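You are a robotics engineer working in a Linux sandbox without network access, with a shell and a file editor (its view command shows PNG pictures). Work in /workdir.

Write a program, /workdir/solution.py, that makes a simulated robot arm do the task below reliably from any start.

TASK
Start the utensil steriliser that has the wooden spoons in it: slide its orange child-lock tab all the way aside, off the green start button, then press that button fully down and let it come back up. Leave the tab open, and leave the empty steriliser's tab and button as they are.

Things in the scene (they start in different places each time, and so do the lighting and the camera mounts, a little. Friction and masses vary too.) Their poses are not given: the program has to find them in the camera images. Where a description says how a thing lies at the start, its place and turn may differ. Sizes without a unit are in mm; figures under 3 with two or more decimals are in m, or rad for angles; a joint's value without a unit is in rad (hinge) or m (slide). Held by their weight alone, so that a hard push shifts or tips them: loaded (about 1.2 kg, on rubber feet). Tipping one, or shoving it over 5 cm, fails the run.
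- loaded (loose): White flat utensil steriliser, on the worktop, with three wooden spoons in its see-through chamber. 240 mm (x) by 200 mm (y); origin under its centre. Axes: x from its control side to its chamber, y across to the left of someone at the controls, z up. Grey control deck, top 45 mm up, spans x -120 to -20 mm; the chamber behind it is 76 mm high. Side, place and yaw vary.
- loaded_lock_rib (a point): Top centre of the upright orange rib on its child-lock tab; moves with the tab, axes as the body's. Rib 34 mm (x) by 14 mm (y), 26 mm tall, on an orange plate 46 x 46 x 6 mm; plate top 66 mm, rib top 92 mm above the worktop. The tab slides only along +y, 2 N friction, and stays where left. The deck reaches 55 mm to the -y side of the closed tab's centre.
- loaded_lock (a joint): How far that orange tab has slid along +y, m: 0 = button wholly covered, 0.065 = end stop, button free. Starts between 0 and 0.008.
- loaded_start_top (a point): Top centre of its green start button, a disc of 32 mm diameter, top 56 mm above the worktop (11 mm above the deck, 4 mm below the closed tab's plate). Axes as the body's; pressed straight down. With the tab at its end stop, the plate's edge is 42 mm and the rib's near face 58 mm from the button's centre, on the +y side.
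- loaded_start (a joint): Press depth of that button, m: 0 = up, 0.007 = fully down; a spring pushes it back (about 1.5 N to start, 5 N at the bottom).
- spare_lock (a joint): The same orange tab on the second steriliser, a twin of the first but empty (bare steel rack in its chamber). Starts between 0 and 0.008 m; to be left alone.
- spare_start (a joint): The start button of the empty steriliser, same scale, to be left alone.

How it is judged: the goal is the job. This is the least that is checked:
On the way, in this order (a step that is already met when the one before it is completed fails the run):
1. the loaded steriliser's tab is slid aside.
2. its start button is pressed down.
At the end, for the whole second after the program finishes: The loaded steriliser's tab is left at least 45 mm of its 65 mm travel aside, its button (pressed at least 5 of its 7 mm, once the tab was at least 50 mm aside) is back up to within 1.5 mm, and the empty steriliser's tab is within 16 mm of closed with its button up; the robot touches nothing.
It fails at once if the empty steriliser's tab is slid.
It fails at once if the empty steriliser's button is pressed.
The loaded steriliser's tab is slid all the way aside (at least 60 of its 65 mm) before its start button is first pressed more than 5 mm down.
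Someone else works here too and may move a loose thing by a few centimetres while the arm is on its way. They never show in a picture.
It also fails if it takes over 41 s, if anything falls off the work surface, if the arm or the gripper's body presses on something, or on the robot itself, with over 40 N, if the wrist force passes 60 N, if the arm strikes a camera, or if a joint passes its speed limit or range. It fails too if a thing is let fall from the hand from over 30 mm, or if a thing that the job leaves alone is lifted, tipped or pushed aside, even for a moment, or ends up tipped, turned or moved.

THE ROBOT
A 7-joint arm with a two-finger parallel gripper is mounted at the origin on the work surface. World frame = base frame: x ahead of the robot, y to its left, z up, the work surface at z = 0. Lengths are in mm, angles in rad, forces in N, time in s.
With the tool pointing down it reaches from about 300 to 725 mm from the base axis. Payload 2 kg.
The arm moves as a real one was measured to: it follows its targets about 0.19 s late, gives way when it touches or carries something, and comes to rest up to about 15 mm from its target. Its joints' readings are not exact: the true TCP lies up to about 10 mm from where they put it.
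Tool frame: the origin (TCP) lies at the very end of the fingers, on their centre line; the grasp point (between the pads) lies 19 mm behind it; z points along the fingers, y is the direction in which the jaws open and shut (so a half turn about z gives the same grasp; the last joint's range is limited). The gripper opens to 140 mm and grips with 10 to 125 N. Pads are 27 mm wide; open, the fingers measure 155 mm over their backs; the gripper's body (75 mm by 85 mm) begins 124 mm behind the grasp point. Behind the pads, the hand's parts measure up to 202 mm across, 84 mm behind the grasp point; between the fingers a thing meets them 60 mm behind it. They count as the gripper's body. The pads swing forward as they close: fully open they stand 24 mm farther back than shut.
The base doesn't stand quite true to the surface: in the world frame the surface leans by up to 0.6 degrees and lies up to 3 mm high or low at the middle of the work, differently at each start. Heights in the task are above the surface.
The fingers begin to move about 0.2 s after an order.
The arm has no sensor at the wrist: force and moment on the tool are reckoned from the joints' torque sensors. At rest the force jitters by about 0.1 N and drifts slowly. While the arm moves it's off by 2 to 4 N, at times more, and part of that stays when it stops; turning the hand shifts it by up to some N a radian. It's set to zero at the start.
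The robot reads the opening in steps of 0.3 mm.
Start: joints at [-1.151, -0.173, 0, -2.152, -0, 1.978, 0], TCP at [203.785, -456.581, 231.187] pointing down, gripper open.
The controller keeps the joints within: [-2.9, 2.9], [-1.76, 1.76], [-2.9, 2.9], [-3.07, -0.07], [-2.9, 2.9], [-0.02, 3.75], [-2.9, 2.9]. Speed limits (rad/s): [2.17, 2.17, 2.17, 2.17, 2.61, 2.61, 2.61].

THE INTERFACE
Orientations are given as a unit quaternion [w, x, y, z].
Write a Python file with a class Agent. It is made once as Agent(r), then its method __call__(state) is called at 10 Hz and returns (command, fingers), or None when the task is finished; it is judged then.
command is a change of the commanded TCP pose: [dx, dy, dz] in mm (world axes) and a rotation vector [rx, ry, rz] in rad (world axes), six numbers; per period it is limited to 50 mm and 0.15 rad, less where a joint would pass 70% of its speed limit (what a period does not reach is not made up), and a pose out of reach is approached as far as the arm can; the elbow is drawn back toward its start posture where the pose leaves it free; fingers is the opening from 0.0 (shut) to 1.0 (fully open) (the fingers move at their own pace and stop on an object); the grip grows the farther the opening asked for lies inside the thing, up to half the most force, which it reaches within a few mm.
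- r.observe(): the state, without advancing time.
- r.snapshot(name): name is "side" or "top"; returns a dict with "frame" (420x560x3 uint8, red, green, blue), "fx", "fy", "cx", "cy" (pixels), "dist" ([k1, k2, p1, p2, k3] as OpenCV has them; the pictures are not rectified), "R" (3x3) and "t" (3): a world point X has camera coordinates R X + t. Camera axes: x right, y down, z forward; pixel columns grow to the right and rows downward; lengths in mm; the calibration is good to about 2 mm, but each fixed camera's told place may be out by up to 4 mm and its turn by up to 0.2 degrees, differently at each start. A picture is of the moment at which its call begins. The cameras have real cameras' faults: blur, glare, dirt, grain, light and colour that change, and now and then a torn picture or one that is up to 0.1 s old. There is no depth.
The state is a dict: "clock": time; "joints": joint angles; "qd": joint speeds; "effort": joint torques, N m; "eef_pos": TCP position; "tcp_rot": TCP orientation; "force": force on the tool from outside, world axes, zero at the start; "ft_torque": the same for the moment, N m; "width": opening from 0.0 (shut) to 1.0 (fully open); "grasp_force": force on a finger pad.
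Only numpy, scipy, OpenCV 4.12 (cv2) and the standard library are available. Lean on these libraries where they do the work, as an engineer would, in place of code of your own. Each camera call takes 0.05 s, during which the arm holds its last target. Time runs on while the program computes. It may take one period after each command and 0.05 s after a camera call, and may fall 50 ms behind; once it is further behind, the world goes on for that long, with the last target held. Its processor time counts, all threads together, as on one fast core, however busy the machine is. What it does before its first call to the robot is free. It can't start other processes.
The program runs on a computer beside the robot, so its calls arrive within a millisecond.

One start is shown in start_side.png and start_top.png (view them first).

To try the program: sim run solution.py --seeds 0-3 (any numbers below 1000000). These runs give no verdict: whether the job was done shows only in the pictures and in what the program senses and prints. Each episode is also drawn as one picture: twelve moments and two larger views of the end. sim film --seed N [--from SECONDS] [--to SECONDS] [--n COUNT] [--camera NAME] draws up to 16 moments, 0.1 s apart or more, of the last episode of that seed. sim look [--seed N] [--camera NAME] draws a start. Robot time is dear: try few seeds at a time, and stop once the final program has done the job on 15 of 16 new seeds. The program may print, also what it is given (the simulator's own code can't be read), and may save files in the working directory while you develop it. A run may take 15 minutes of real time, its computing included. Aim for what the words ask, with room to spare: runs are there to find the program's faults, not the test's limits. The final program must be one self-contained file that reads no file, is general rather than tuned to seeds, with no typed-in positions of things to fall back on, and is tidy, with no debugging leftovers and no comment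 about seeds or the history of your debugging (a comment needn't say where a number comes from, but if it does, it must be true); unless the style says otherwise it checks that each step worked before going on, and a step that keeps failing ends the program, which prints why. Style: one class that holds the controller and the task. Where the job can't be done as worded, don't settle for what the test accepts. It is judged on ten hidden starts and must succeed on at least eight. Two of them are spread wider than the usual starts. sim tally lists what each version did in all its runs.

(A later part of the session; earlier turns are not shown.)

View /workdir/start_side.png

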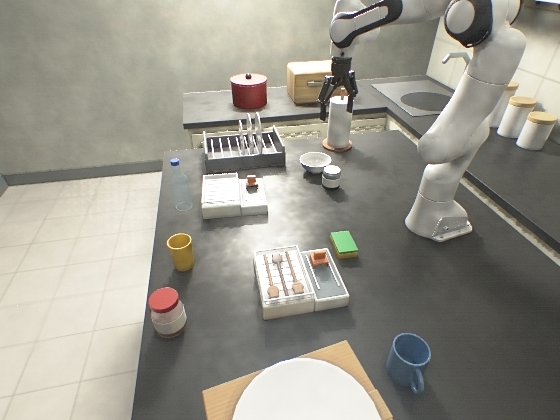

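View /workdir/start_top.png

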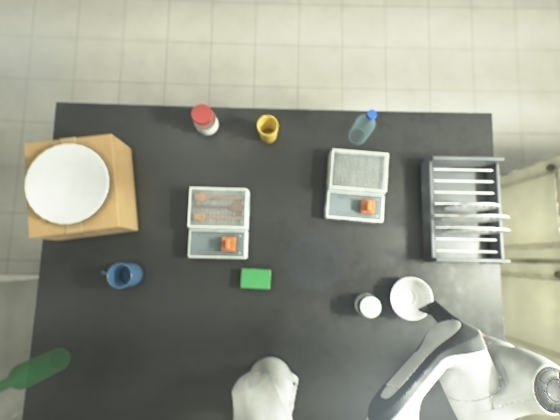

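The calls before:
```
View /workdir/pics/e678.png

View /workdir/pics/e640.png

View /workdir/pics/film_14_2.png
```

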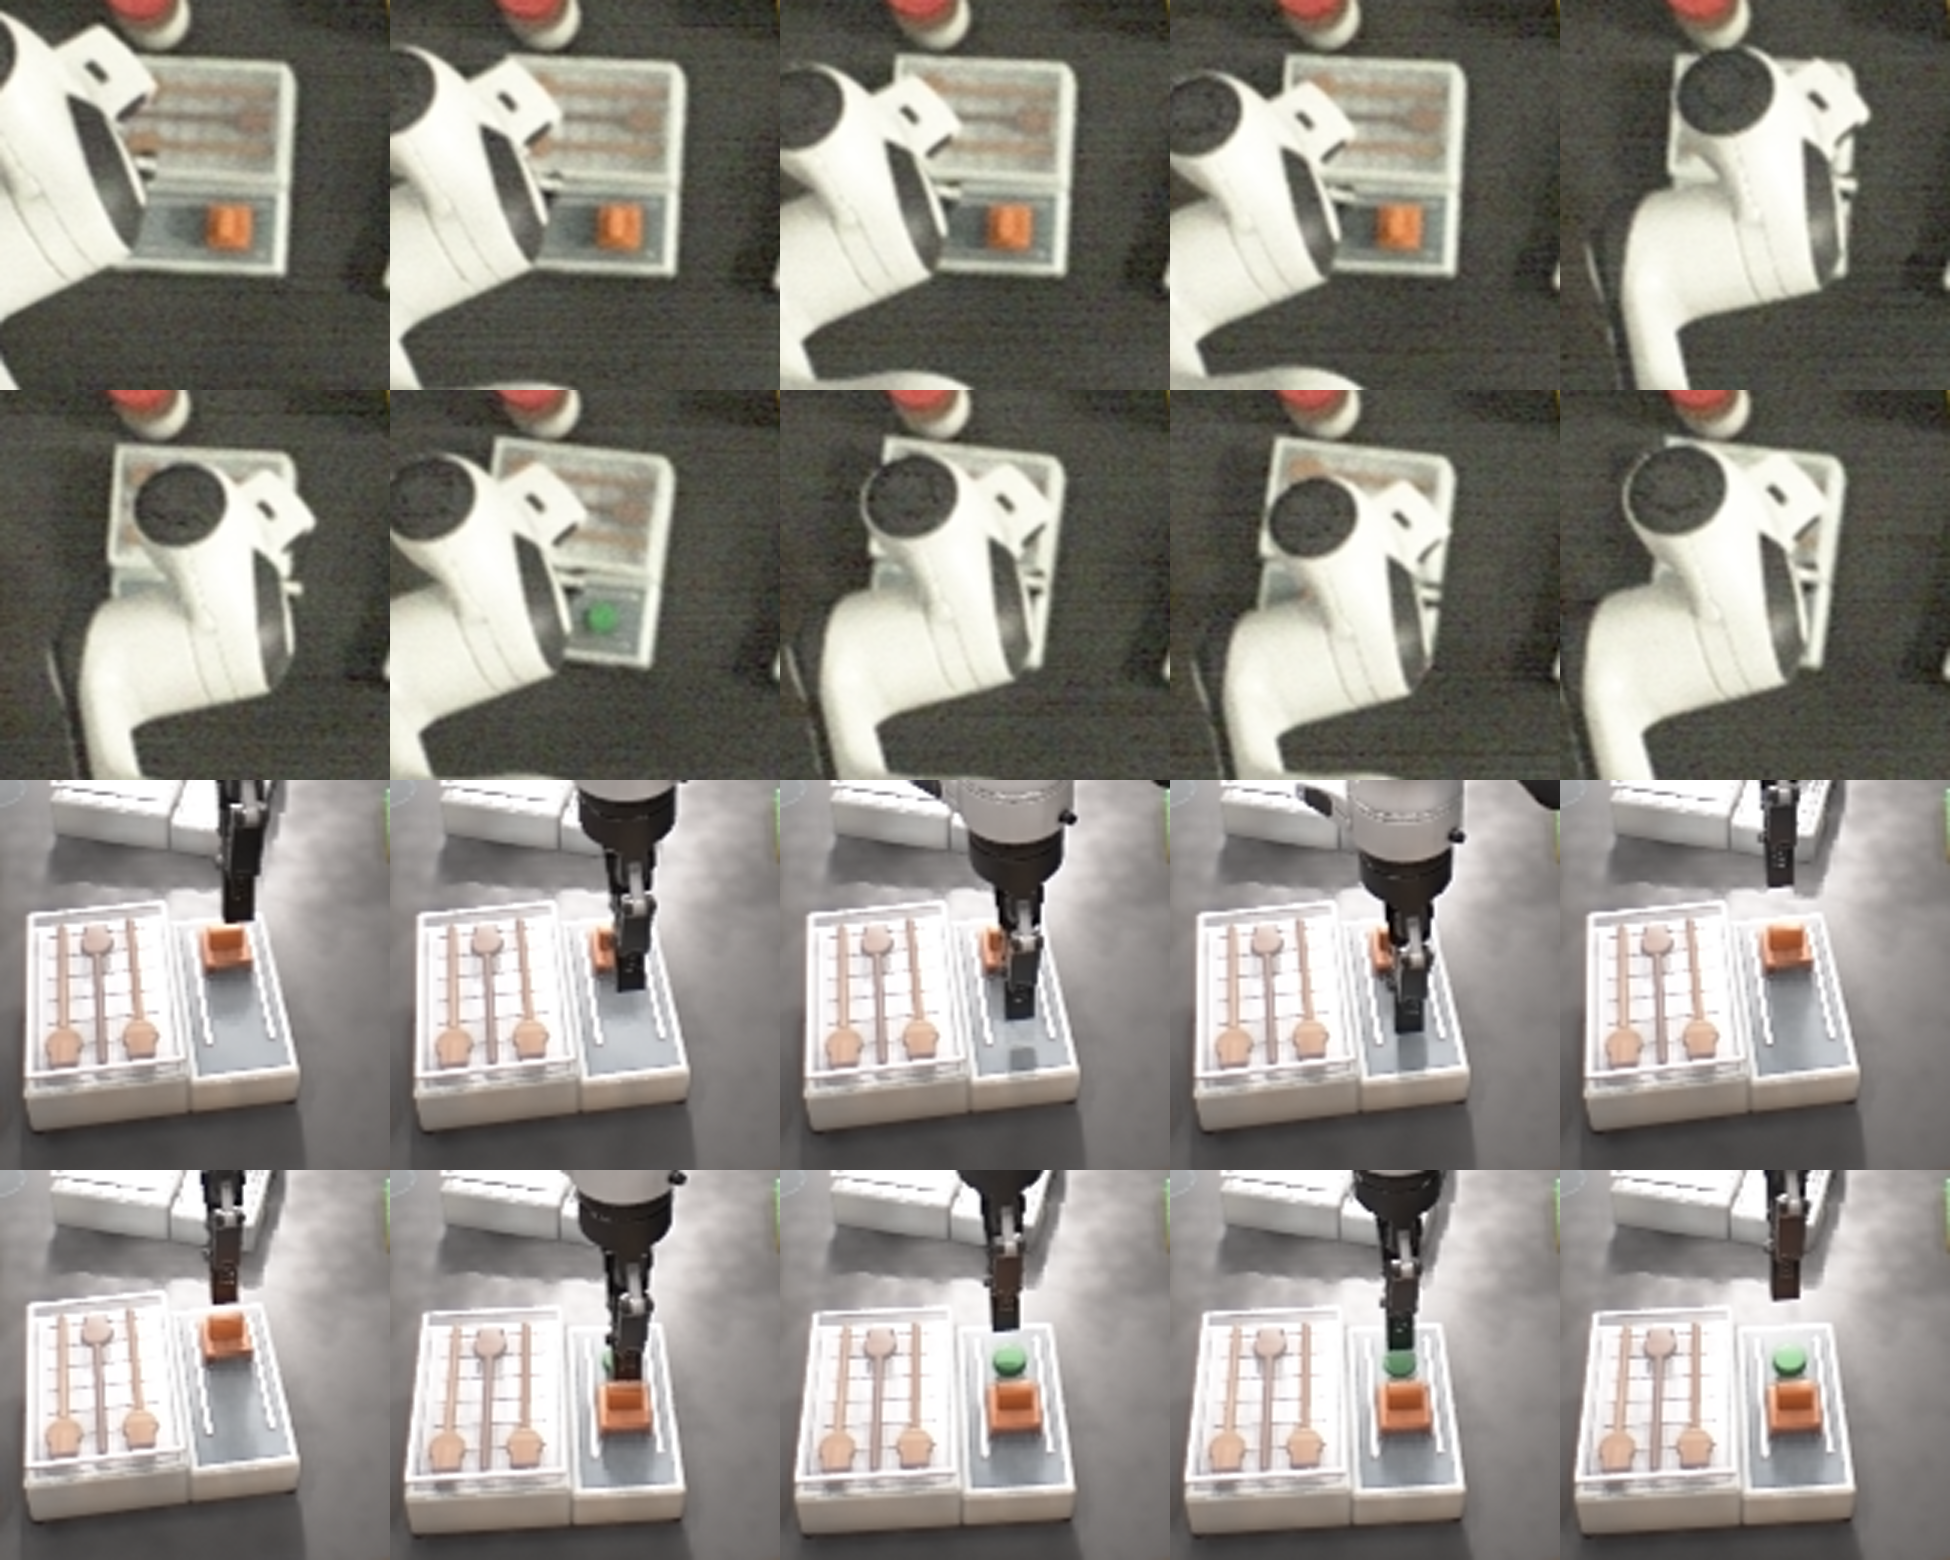

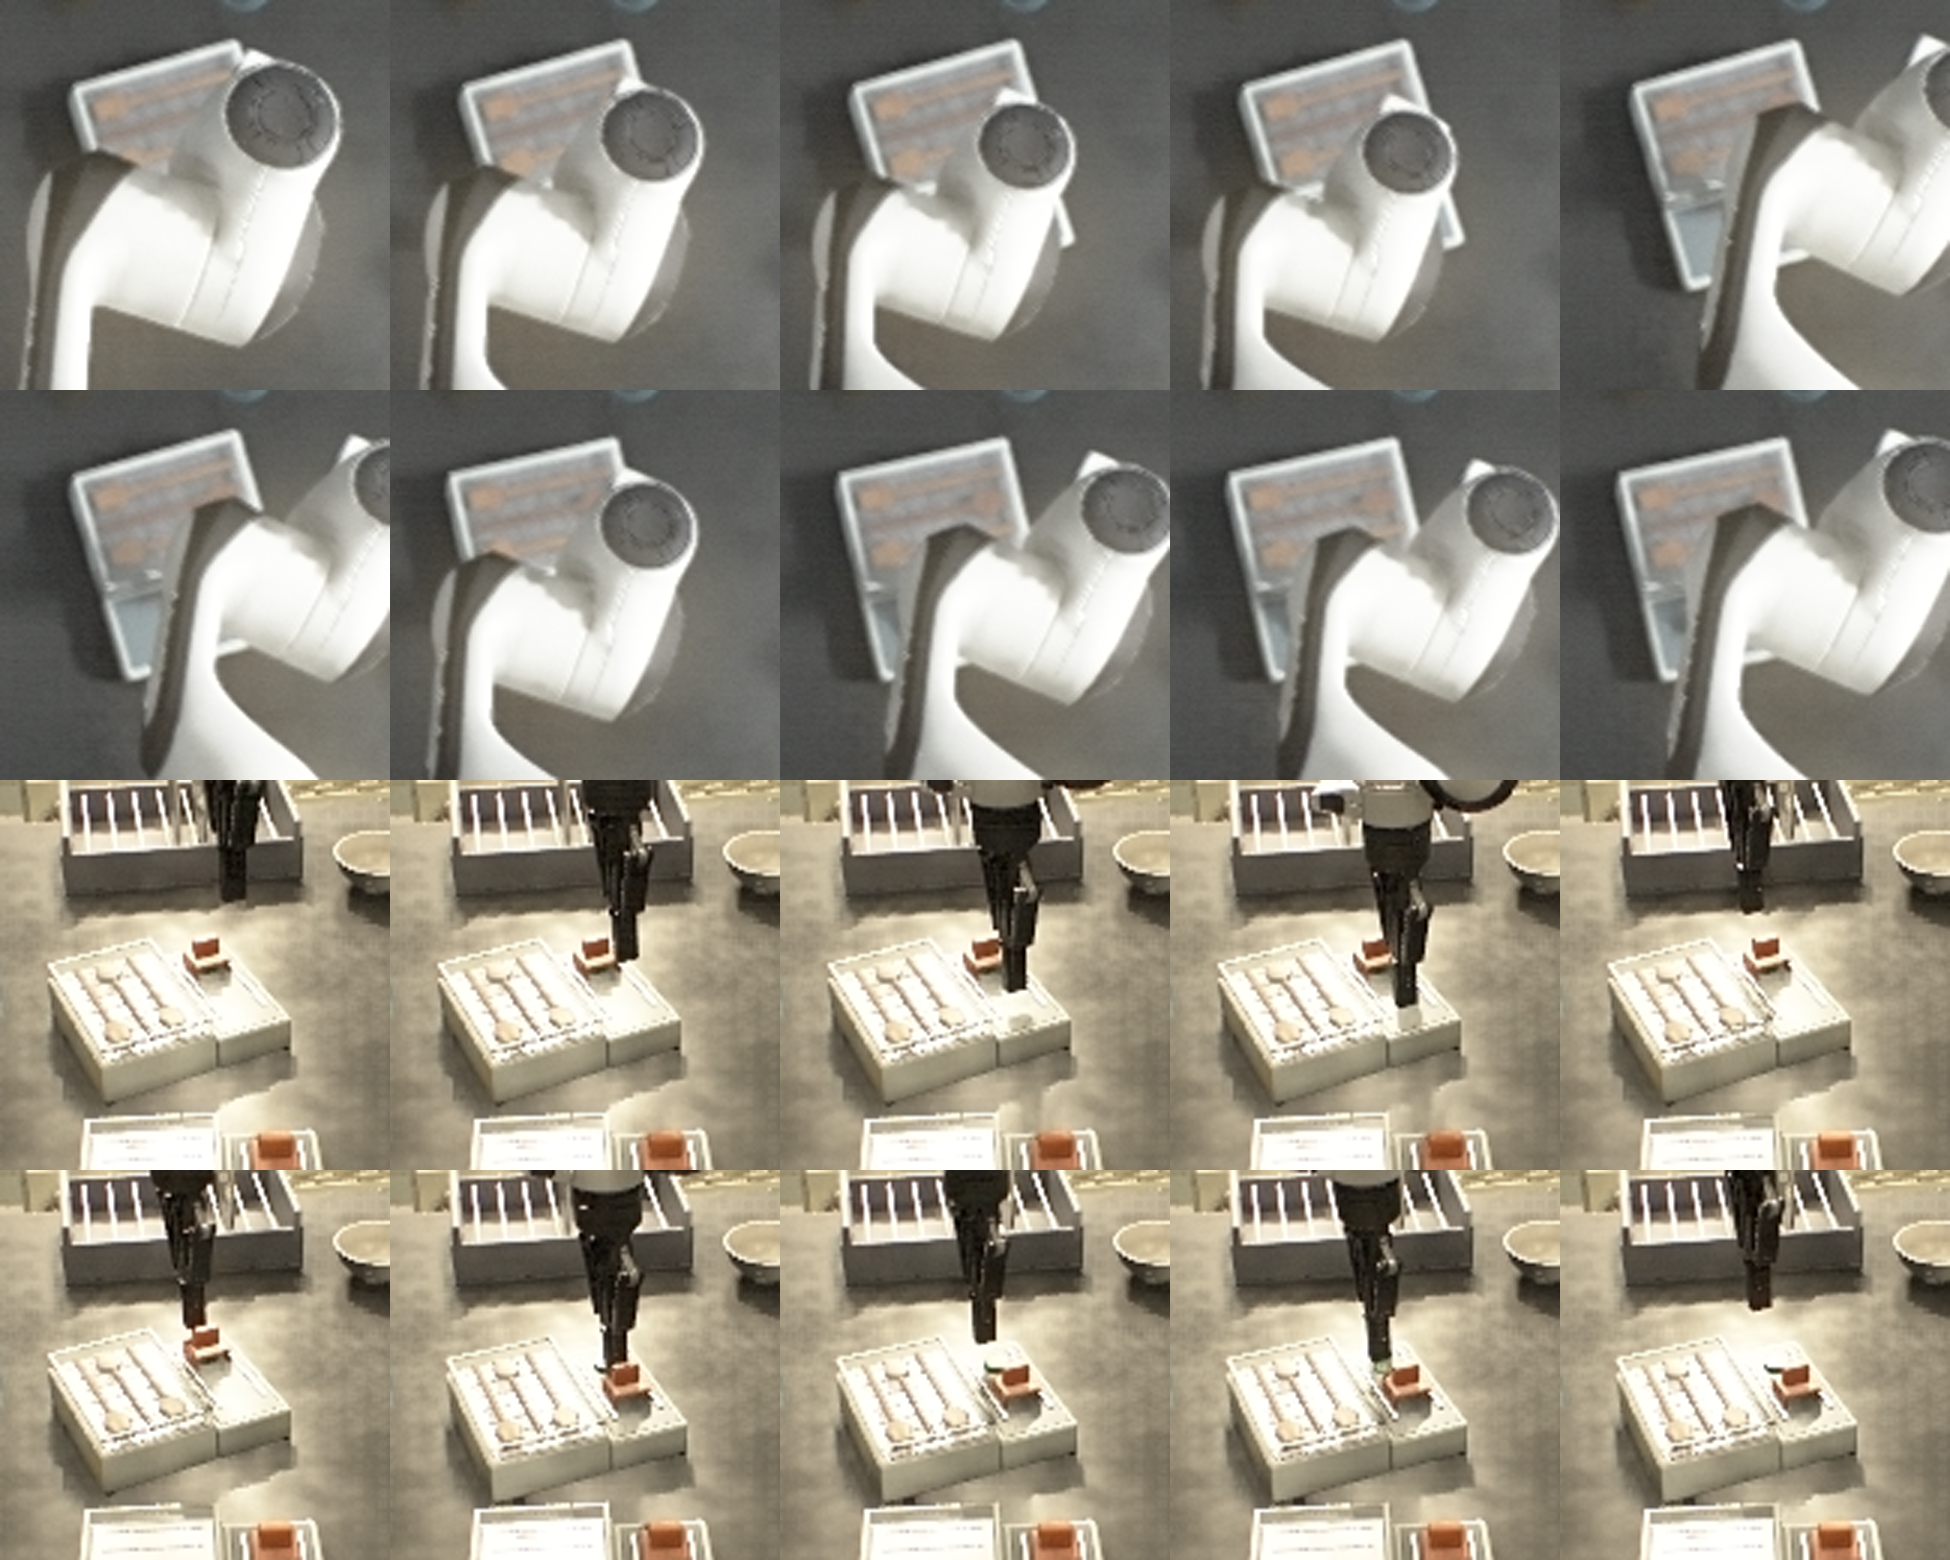

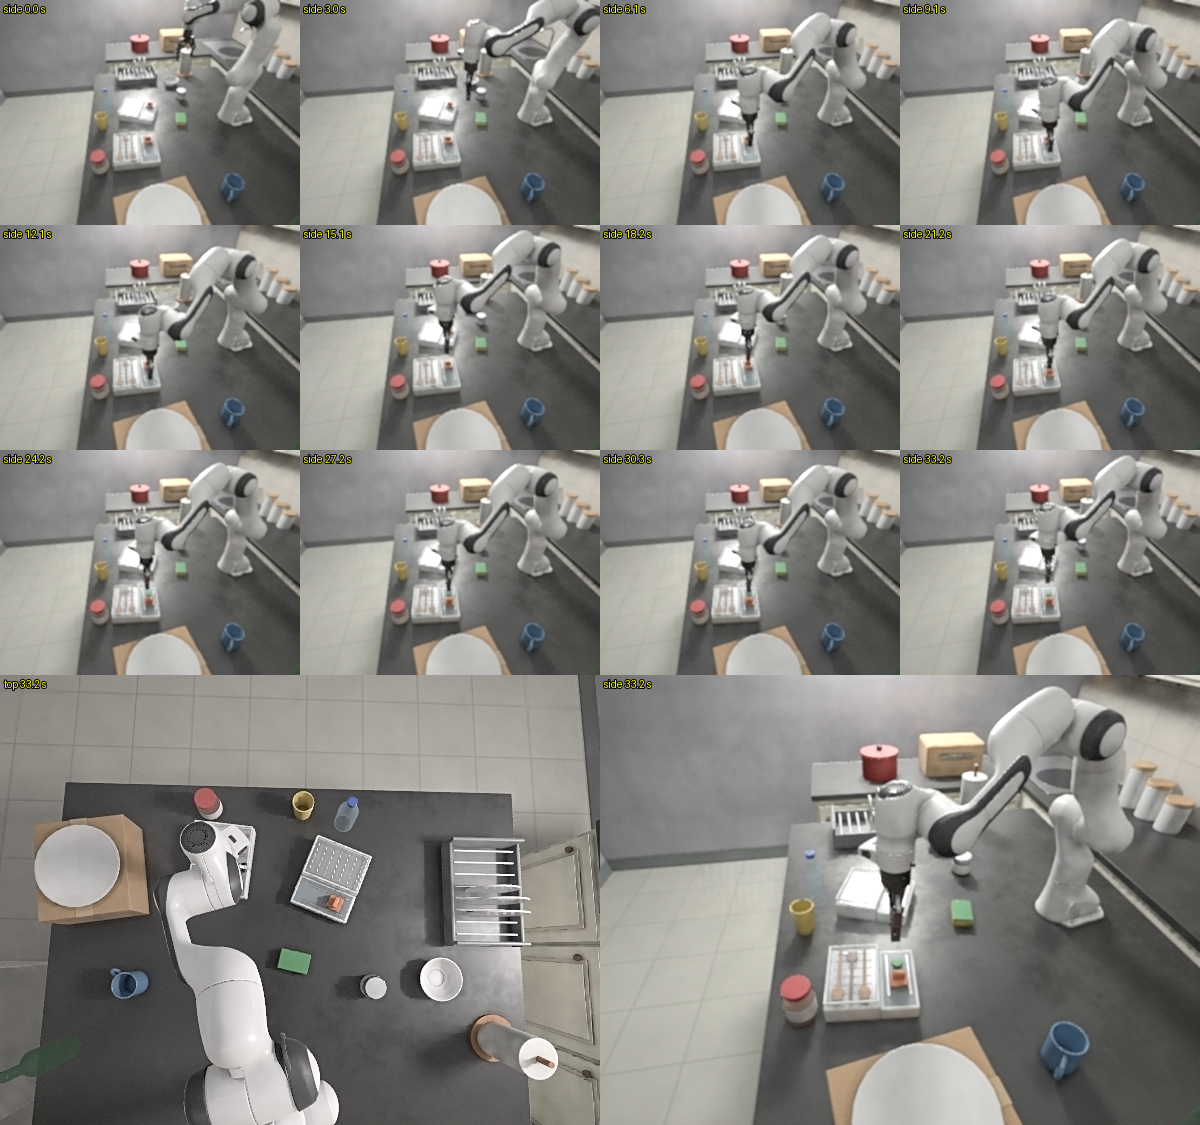

